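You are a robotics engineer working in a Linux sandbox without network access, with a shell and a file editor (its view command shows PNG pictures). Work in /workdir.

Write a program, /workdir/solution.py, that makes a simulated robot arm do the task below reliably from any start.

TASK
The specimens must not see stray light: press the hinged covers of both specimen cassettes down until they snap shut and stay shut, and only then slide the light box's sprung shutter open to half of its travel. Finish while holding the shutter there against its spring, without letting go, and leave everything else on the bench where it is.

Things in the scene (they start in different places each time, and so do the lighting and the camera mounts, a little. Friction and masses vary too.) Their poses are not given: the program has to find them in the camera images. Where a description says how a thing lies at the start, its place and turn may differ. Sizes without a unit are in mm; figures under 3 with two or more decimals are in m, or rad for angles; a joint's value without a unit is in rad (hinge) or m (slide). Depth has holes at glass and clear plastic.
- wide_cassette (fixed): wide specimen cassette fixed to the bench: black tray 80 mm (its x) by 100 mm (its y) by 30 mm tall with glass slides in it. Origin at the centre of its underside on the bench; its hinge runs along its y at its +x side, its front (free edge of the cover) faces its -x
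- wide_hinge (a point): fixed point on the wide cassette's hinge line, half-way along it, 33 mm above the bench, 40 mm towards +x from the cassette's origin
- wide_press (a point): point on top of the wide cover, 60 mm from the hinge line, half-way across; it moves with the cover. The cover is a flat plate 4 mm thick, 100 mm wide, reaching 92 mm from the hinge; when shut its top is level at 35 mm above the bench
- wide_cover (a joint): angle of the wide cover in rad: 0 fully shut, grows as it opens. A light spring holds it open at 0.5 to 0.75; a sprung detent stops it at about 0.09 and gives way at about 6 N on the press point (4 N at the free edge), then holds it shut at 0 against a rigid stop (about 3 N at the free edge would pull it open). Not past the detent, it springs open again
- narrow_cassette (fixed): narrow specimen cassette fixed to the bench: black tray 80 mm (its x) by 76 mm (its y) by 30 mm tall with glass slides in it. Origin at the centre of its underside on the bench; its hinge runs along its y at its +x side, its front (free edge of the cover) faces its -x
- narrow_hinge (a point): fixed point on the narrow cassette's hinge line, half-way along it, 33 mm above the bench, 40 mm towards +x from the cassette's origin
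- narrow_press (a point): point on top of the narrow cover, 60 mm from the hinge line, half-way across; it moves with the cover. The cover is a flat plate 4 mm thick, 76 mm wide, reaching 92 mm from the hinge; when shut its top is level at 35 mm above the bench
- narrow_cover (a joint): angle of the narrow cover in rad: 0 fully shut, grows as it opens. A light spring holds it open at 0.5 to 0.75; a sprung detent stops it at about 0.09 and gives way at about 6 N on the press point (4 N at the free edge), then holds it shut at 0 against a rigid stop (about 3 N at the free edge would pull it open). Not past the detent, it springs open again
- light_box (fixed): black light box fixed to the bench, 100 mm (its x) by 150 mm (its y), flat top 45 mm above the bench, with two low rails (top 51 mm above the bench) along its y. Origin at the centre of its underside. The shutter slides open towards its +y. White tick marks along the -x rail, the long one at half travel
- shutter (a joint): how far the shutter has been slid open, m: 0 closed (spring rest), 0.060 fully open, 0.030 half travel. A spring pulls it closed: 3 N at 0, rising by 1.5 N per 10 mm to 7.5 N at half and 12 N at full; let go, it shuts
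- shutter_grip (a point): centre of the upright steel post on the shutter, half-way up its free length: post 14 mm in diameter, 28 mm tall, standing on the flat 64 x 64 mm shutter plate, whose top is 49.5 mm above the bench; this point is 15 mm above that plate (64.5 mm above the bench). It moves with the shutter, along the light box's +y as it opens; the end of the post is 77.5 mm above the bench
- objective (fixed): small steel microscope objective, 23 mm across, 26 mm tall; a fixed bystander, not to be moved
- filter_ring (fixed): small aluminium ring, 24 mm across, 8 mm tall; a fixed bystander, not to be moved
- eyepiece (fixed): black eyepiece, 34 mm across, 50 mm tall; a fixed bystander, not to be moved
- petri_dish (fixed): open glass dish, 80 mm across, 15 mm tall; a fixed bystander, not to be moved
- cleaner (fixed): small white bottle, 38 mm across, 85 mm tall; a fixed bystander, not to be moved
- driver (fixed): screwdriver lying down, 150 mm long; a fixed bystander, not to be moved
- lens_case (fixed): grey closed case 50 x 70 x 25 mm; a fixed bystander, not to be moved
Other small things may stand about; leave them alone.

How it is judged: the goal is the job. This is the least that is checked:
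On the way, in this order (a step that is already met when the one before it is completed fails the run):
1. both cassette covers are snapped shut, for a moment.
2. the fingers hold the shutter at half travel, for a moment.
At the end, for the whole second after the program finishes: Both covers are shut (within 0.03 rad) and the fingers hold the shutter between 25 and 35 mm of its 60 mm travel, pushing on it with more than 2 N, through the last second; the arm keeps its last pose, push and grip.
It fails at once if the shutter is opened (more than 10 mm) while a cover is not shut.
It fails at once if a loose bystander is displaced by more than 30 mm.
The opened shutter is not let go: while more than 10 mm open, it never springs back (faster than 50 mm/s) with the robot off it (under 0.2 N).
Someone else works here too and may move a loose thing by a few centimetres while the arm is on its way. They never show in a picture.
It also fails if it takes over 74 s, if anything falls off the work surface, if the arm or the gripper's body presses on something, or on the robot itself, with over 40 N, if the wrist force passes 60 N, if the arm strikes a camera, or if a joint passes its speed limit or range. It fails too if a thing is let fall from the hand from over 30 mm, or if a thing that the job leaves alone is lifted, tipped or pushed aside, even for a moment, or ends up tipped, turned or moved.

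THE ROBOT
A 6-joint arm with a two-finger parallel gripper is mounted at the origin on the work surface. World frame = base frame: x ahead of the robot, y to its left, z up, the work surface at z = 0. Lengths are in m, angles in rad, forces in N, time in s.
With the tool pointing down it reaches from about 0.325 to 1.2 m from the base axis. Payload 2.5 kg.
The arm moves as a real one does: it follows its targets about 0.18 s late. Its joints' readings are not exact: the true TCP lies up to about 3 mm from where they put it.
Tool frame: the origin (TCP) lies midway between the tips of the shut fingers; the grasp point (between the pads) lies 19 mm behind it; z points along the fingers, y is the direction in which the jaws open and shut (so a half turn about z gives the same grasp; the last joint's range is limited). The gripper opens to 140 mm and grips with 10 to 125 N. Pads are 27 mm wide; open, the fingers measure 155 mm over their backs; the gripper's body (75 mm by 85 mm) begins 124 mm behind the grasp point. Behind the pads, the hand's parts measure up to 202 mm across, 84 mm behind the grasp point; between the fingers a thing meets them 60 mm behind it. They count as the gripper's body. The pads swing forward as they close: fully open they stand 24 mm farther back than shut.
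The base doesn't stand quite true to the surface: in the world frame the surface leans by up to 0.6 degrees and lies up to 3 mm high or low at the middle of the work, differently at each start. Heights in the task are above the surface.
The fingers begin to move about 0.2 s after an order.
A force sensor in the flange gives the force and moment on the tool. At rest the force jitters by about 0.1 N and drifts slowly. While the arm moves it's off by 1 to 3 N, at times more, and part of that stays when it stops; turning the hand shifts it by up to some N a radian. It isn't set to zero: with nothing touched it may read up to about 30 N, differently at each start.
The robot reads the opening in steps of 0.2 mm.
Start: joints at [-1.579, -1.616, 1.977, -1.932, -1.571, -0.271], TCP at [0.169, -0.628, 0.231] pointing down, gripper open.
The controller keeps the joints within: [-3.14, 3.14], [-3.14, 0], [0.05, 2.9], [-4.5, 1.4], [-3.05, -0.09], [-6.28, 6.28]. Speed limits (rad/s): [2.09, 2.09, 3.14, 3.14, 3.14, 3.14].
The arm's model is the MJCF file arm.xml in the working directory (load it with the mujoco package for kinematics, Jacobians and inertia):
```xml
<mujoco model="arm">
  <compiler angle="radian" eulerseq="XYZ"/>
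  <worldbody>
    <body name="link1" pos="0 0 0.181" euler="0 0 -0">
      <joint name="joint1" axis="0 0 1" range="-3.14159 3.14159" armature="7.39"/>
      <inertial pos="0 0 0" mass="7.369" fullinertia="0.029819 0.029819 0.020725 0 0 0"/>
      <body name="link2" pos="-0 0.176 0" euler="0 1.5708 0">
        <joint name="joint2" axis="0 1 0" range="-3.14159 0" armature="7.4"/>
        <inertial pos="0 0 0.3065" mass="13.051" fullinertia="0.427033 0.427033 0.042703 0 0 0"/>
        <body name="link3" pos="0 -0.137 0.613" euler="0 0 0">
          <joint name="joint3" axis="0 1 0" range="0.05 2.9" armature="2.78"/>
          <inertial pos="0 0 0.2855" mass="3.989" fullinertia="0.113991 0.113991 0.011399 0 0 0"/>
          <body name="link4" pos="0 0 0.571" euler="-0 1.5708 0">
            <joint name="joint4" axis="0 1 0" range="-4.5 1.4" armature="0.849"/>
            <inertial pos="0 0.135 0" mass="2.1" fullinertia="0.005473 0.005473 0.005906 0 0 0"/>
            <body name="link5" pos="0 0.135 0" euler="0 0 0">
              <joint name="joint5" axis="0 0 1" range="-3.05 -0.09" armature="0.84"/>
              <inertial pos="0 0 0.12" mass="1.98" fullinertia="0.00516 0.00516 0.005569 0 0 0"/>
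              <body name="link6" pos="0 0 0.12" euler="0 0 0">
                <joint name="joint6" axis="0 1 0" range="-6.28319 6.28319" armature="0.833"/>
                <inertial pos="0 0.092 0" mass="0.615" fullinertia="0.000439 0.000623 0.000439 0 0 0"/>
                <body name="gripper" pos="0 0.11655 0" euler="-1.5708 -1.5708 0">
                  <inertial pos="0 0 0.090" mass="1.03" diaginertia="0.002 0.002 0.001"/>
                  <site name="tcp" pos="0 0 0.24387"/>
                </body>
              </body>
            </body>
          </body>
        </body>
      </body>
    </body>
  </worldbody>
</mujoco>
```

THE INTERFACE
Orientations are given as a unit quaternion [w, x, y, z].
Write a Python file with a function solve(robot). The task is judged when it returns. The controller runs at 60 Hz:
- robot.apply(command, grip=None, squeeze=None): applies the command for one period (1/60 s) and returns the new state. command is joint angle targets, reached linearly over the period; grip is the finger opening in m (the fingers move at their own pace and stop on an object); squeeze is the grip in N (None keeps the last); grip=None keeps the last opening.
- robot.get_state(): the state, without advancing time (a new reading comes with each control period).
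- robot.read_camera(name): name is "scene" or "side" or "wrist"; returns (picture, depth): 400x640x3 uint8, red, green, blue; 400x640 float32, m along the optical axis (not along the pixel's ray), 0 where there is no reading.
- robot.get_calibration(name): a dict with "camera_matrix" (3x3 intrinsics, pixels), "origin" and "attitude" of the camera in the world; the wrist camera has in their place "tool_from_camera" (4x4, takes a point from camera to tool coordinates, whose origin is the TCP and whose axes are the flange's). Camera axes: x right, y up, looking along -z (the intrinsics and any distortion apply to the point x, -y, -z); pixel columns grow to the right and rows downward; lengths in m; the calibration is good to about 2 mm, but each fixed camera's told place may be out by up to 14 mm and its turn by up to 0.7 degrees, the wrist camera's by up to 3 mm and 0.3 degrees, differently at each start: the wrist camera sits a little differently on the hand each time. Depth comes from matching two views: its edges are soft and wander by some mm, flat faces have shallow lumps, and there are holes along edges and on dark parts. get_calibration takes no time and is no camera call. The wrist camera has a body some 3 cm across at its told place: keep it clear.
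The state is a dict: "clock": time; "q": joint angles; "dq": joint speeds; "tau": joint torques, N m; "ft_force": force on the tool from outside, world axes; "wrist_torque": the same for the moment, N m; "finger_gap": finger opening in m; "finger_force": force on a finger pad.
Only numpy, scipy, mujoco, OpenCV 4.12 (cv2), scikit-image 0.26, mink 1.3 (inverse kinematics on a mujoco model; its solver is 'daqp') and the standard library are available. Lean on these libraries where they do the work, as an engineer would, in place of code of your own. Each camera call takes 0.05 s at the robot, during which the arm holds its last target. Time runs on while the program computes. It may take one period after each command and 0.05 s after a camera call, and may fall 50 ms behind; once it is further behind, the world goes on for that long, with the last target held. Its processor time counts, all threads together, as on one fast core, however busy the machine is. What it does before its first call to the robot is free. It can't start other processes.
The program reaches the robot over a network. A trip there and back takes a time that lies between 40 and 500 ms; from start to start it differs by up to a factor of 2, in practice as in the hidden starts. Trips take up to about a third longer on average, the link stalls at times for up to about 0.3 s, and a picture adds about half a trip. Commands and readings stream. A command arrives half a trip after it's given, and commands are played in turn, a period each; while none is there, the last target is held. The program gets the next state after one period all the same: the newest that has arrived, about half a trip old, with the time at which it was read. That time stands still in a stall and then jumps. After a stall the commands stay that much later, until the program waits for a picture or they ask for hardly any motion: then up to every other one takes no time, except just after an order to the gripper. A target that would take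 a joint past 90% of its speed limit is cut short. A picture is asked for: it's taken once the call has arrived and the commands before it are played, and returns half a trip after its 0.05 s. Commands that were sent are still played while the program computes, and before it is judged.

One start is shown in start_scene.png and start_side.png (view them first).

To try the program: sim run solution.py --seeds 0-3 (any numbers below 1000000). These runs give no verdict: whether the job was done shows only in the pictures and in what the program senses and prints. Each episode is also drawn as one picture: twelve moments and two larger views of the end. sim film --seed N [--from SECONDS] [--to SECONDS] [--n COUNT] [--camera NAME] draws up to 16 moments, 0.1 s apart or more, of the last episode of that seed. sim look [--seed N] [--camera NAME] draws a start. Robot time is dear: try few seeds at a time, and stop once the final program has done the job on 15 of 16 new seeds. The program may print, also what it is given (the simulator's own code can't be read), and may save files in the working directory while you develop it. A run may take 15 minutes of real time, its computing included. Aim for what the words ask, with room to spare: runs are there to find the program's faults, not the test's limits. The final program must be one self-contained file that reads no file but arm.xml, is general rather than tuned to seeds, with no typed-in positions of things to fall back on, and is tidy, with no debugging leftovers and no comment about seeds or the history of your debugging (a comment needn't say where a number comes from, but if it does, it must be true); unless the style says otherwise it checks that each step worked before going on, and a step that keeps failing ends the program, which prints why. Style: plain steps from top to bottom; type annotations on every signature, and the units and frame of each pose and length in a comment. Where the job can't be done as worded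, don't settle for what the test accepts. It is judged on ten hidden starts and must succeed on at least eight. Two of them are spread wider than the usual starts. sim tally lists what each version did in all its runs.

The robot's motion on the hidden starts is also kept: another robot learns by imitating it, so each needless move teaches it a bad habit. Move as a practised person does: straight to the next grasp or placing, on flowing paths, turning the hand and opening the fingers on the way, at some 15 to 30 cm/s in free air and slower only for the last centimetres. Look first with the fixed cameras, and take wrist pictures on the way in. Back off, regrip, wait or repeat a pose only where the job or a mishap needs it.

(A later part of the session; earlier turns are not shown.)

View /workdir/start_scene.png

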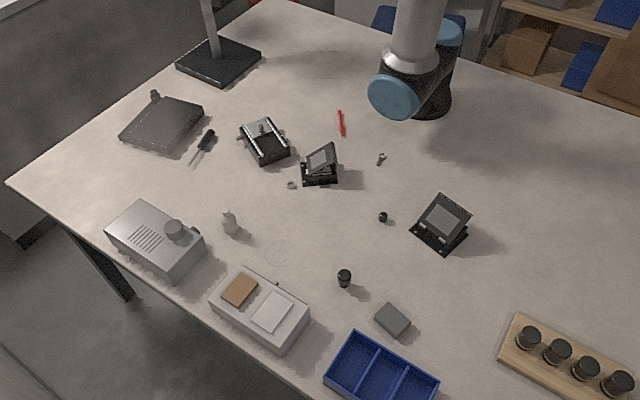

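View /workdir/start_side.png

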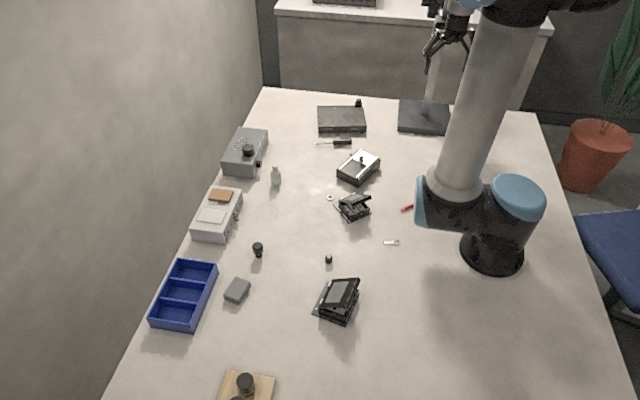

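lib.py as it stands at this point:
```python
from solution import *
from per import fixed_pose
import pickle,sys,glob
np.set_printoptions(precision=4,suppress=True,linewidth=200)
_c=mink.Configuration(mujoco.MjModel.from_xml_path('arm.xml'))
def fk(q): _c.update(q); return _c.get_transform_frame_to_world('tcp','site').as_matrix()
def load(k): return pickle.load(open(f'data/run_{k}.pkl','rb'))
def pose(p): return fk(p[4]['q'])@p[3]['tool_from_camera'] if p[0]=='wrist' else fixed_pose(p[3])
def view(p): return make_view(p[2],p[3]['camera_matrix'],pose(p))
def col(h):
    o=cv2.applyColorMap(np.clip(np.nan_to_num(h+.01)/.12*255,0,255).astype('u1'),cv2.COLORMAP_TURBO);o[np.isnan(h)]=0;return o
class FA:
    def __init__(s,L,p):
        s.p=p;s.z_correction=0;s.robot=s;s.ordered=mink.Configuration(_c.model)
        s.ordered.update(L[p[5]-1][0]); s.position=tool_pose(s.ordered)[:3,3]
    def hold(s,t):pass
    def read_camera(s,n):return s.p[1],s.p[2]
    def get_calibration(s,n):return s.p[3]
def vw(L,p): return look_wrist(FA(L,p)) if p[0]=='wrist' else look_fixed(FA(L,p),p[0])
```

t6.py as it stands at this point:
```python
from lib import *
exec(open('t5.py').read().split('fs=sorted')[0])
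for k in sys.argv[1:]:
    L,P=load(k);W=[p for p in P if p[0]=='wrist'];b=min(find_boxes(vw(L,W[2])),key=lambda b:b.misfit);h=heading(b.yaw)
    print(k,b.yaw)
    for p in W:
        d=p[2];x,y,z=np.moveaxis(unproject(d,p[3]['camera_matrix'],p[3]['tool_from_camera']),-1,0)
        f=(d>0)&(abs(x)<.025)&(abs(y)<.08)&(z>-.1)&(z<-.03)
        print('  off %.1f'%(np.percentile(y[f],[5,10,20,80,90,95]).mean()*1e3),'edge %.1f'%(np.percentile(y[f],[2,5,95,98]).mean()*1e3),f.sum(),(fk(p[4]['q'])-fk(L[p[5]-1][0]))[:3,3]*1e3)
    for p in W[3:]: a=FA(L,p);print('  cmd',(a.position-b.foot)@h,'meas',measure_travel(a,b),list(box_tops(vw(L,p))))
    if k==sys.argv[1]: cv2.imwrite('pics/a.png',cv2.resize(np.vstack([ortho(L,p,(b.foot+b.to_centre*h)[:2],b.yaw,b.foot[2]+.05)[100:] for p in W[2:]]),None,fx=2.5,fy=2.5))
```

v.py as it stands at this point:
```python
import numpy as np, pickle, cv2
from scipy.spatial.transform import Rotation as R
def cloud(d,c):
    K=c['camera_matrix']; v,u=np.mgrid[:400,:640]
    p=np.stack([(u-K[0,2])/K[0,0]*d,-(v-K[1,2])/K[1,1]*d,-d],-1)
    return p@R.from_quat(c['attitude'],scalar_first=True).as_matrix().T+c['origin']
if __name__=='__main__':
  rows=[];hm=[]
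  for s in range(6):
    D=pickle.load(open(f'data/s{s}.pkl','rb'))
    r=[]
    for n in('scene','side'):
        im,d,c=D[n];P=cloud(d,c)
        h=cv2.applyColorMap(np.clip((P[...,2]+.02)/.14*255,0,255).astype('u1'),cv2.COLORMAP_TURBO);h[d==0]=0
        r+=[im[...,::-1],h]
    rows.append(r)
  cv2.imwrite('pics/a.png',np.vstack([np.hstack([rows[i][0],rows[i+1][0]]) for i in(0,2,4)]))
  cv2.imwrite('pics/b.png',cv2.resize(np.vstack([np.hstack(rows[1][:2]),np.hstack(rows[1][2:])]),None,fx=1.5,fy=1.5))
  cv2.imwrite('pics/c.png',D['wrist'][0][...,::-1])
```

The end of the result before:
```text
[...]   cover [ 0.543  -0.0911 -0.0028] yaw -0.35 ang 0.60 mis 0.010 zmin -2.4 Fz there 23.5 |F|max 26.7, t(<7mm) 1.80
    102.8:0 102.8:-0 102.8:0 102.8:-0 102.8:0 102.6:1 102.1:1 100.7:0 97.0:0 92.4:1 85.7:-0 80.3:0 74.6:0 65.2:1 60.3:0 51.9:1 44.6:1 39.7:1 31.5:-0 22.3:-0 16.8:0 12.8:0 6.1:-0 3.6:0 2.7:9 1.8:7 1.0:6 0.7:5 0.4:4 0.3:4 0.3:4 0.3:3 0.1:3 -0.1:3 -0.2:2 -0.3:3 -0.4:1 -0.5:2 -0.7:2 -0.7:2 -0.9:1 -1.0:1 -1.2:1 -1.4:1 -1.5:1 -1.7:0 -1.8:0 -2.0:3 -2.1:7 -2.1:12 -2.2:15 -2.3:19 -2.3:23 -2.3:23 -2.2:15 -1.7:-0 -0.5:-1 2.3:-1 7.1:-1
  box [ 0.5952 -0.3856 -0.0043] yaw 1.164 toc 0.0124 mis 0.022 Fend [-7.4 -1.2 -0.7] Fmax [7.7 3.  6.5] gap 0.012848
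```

```bash
cd /workdir; sim run solution.py --seeds 200-203 | grep -v drawn; sim run solution.py --seeds 204-207 | grep -v drawn
cat > ends.py <<'E'
import cv2,glob,sys,numpy as np
a=int(sys.argv[1]);o=[]
for s in range(a,a+8):
    im=cv2.imread(glob.glob(f'pics/film_*_{s}.png')[-1])[675:]
    w=cv2.resize(im[170:330,210:450],(600,400),interpolation=cv2.INTER_CUBIC);d=cv2.resize(im[150:430,790:1035],(350,400),interpolation=cv2.INTER_CUBIC)
    cv2.putText(w,str(s),(5,25),0,.8,(0,255,255),2);o.append(np.hstack([w,d]))
cv2.imwrite('pics/a.png',np.vstack([np.hstack(o[i:i+2]) for i in range(0,8,2)]))
E
python ends.py 200
```

View /workdir/pics/a.png

```text
seed 200: ran (18.56 s, 0.12 s of it while the program computed)
  peaks (forces smoothed over 0.04 s; joint_speed as a share of its limit): {'wrist_N': 21.03, 'joint_speed': 0.31}
  printed:
    Both covers are shut; holding the shutter 29.8 mm open.
seed 201: ran (20.06 s, 0.18 s of it while the program computed)
  peaks (forces smoothed over 0.04 s; joint_speed as a share of its limit): {'wrist_N': 21.74, 'joint_speed': 0.32}
  printed:
    Both covers are shut; holding the shutter 30.3 mm open.
seed 202: ran (17.88 s, 0.11 s of it while the program computed)
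  peaks (forces smoothed over 0.04 s; joint_speed as a share of its limit): {'wrist_N': 20.42, 'joint_speed': 0.34}
  printed:
    Both covers are shut; holding the shutter 30.7 mm open.
seed 203: ran (18.57 s, 0.17 s of it while the program computed)
  peaks (forces smoothed over 0.04 s; joint_speed as a share of its limit): {'wrist_N': 25.24, 'joint_speed': 0.34}
  printed:
    Both covers are shut; holding the shutter 30.7 mm open.
4 run
seed 204: ran (16.59 s, 0.17 s of it while the program computed)
  peaks (forces smoothed over 0.04 s; joint_speed as a share of its limit): {'wrist_N': 21.14, 'joint_speed': 0.32}
  printed:
    Both covers are shut; holding the shutter 31.4 mm open.
seed 205: ran (17.53 s, 0.13 s of it while the program computed)
  peaks (forces smoothed over 0.04 s; joint_speed as a share of its limit): {'wrist_N': 19.73, 'joint_speed': 0.25}
  printed:
    Both covers are shut; holding the shutter 30.7 mm open.
seed 206: ran (17.16 s, 0.17 s of it while the program computed)
  peaks (forces smoothed over 0.04 s; joint_speed as a share of its limit): {'wrist_N': 25.82, 'joint_speed': 0.28}
  printed:
    Both covers are shut; holding the shutter 31.9 mm open.
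seed 207: ran (17.71 s, 0.18 s of it while the program computed)
  peaks (forces smoothed over 0.04 s; joint_speed as a share of its limit): {'wrist_N': 17.27, 'joint_speed': 0.3}
  printed:
    Both covers are shut; holding the shutter 29.9 mm open.
4 run
```

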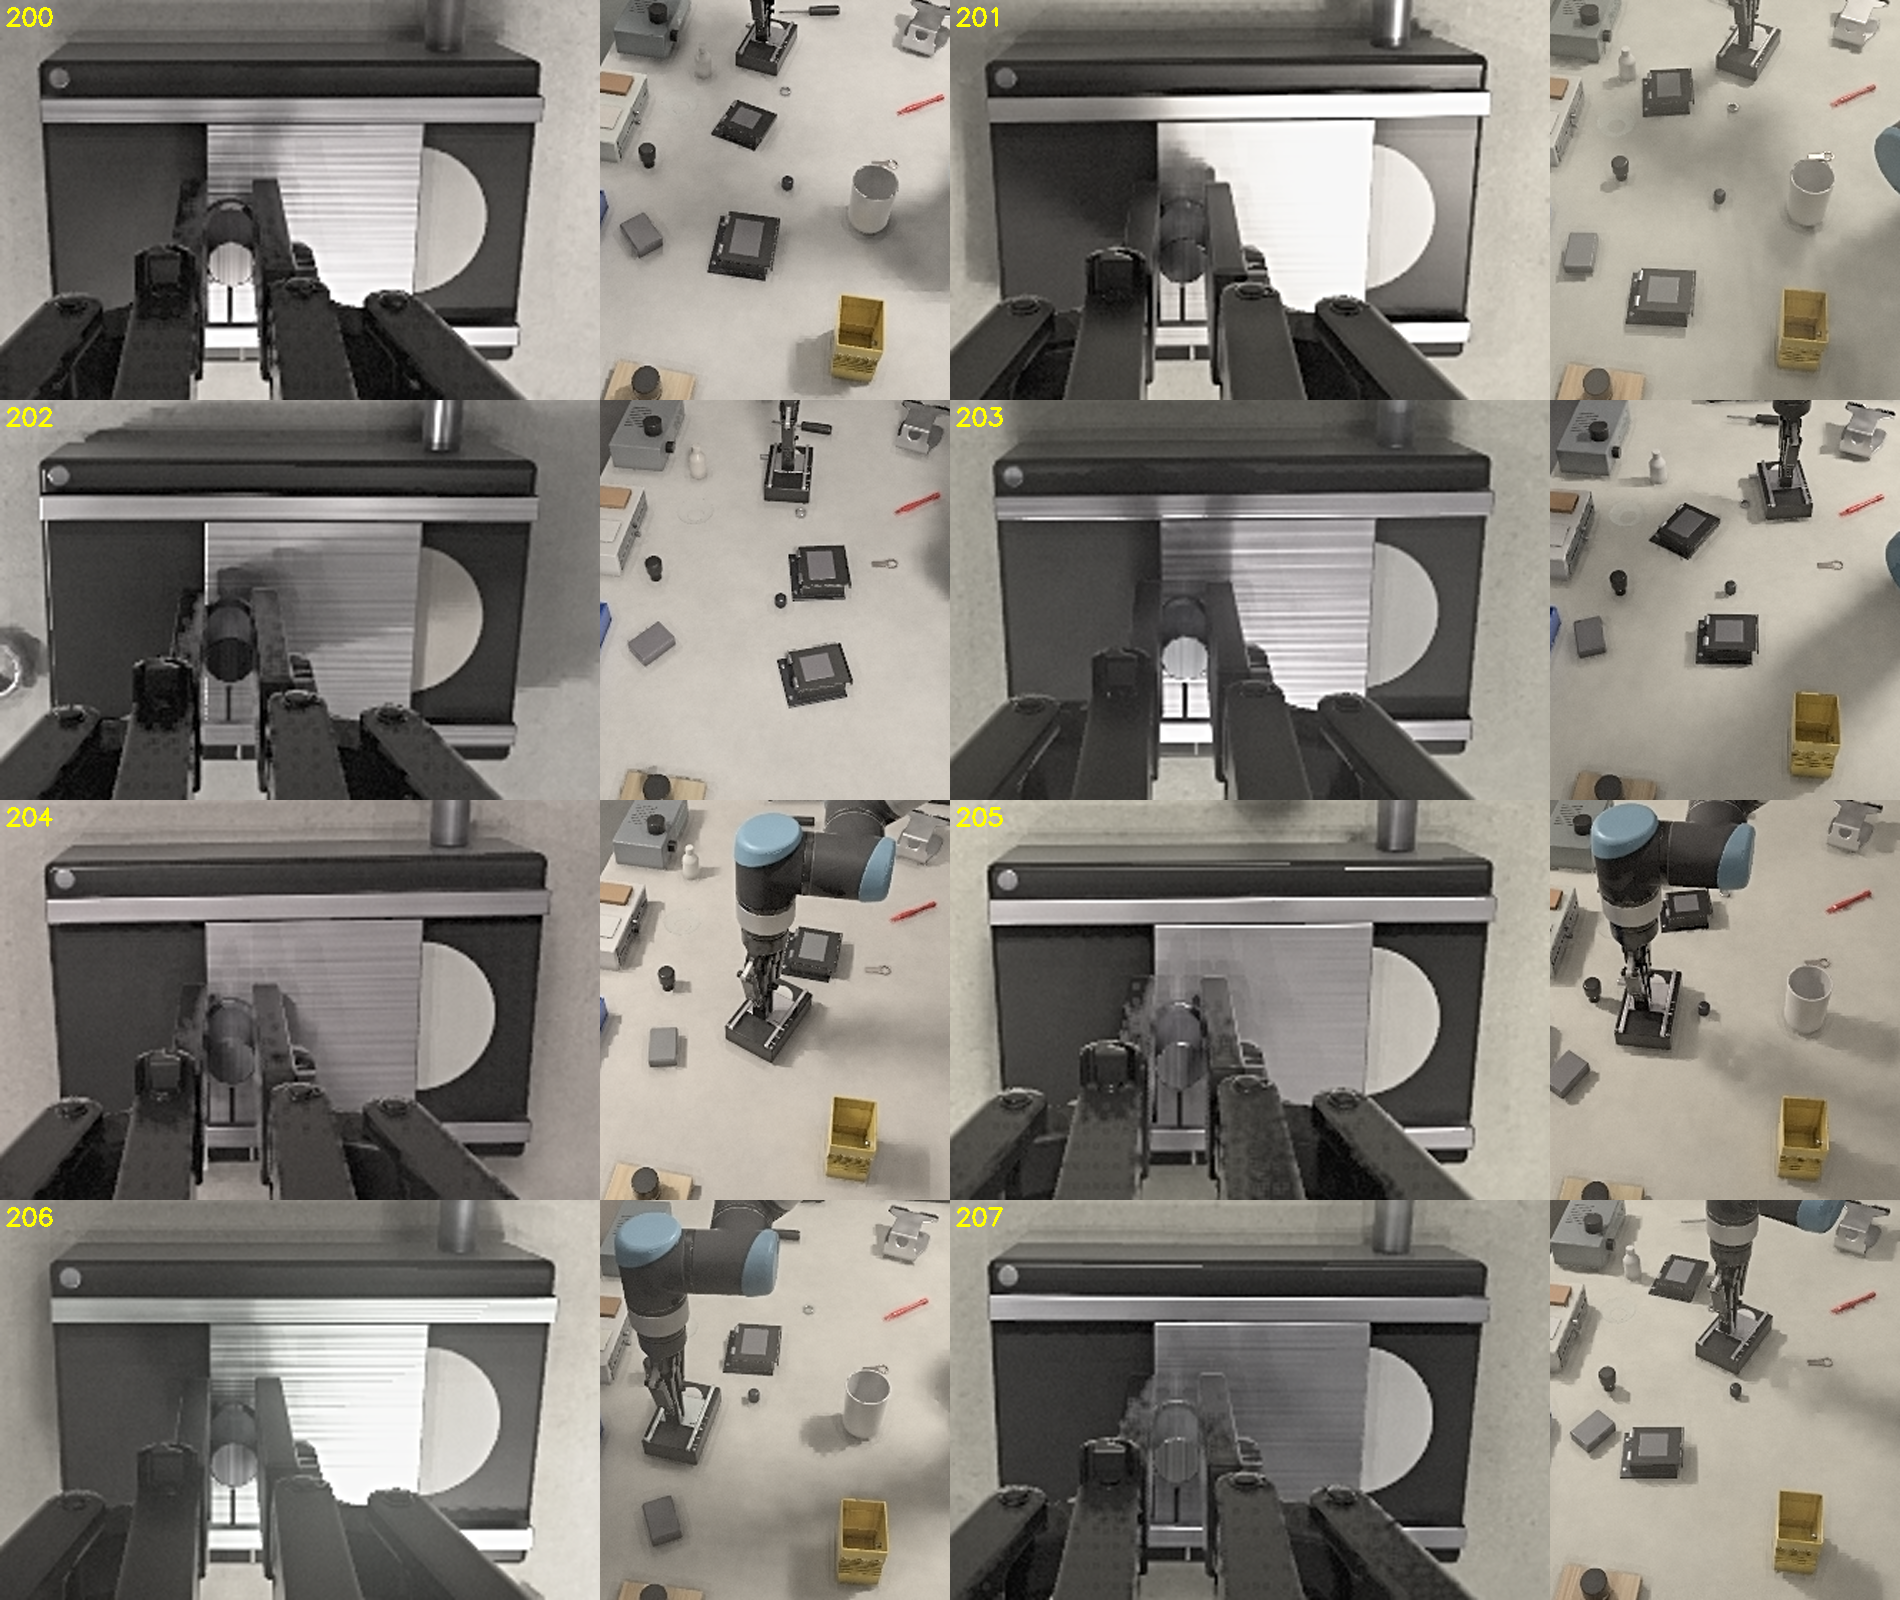

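```bash
cd /workdir; cat > t9.py <<'E'
from lib import *
exec(open('t5.py').read().split('fs=sorted')[0])
o=[]
for k,i in((50351,1),(21947,2),(21947,3)):
    L,P=load(k);W=[p for p in P if p[0]=='wrist'];b=min(find_boxes(vw(L,W[2])),key=lambda b:b.misfit)
    o.append(ortho(L,W[i],(b.foot+b.to_centre*heading(b.yaw))[:2],b.yaw,b.foot[2]+.047)[:110])
cv2.imwrite('pics/b.png',cv2.resize(np.vstack(o),None,fx=2.5,fy=2.5))
E
python t9.py; sim run solution.py --seeds 208-211 | grep -v drawn; sim run solution.py --seeds 212-215 | grep -v drawn; python ends.py 208; sim tally
```

View /workdir/pics/b.png

View /workdir/pics/a.png

```text
seed 208: ran (18.47 s, 0.11 s of it while the program computed)
  peaks (forces smoothed over 0.04 s; joint_speed as a share of its limit): {'wrist_N': 16.79, 'joint_speed': 0.39}
  printed:
    Both covers are shut; holding the shutter 29.9 mm open.
seed 209: ran (18.2 s, 0.17 s of it while the program computed)
  peaks (forces smoothed over 0.04 s; joint_speed as a share of its limit): {'wrist_N': 19.69, 'joint_speed': 0.35}
  printed:
    Both covers are shut; holding the shutter 27.9 mm open.
seed 210: ran (17.89 s, 0.17 s of it while the program computed)
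  peaks (forces smoothed over 0.04 s; joint_speed as a share of its limit): {'wrist_N': 20.91, 'joint_speed': 0.25}
  printed:
    Both covers are shut; holding the shutter 31.0 mm open.
seed 211: ran (18.34 s, 0.17 s of it while the program computed)
  peaks (forces smoothed over 0.04 s; joint_speed as a share of its limit): {'wrist_N': 48.69, 'joint_speed': 0.44}
  printed:
    Both covers are shut; holding the shutter 30.4 mm open.
4 run
seed 212: ran (17.86 s, 0.23 s of it while the program computed)
  peaks (forces smoothed over 0.04 s; joint_speed as a share of its limit): {'wrist_N': 22.51, 'joint_speed': 0.31}
  printed:
    Both covers are shut; holding the shutter 30.1 mm open.
seed 213: ran (17.96 s, 0.12 s of it while the program computed)
  peaks (forces smoothed over 0.04 s; joint_speed as a share of its limit): {'wrist_N': 25.42, 'joint_speed': 0.32}
  printed:
    Both covers are shut; holding the shutter 31.5 mm open.
seed 214: ran (17.02 s, 0.17 s of it while the program computed)
  peaks (forces smoothed over 0.04 s; joint_speed as a share of its limit): {'wrist_N': 21.94, 'joint_speed': 0.32}
  printed:
    Both covers are shut; holding the shutter 28.7 mm open.
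seed 215: ran (18.16 s, 0.19 s of it while the program computed)
  peaks (forces smoothed over 0.04 s; joint_speed as a share of its limit): {'wrist_N': 24.03, 'joint_speed': 0.33}
  printed:
    Both covers are shut; holding the shutter 29.7 mm open.
4 run
version 1, cap.py: 6 runs, on seeds 0-5; peak wrist force 0 N, highest fall 0 mm, largest shift of a thing to be left alone 0 mm
version 2, exp.py: 2 runs, on seeds 0-1; peak wrist force 66 N, highest fall 0 mm, largest shift of a thing to be left alone 0 mm
version 3, dbg.py: 2 runs, on seeds 0-1; peak wrist force 22 N, highest fall 0 mm, largest shift of a thing to be left alone 0 mm
version 4, dbg.py: 4 runs, on seeds 2-5; peak wrist force 26 N, highest fall 0 mm, largest shift of a thing to be left alone 0 mm
version 5, dbg2.py: 1 runs, on seeds 6; peak wrist force 21 N, highest fall 0 mm, largest shift of a thing to be left alone 0 mm
version 6, solution.py: 4 runs, on seeds 100-103; peak wrist force 46 N, highest fall 0 mm, largest shift of a thing to be left alone 0 mm
version 7, dbg.py: 1 runs, on seeds 102; peak wrist force 47 N, highest fall 0 mm, largest shift of a thing to be left alone 0 mm
version 8, dbg.py: 2 runs, on seeds 3,102; peak wrist force 26 N, highest fall 0 mm, largest shift of a thing to be left alone 0 mm
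version 9, solution.py as it stands: 16 runs, on seeds 200-215; peak wrist force 49 N, highest fall 0 mm, largest shift of a thing to be left alone 0 mm
```

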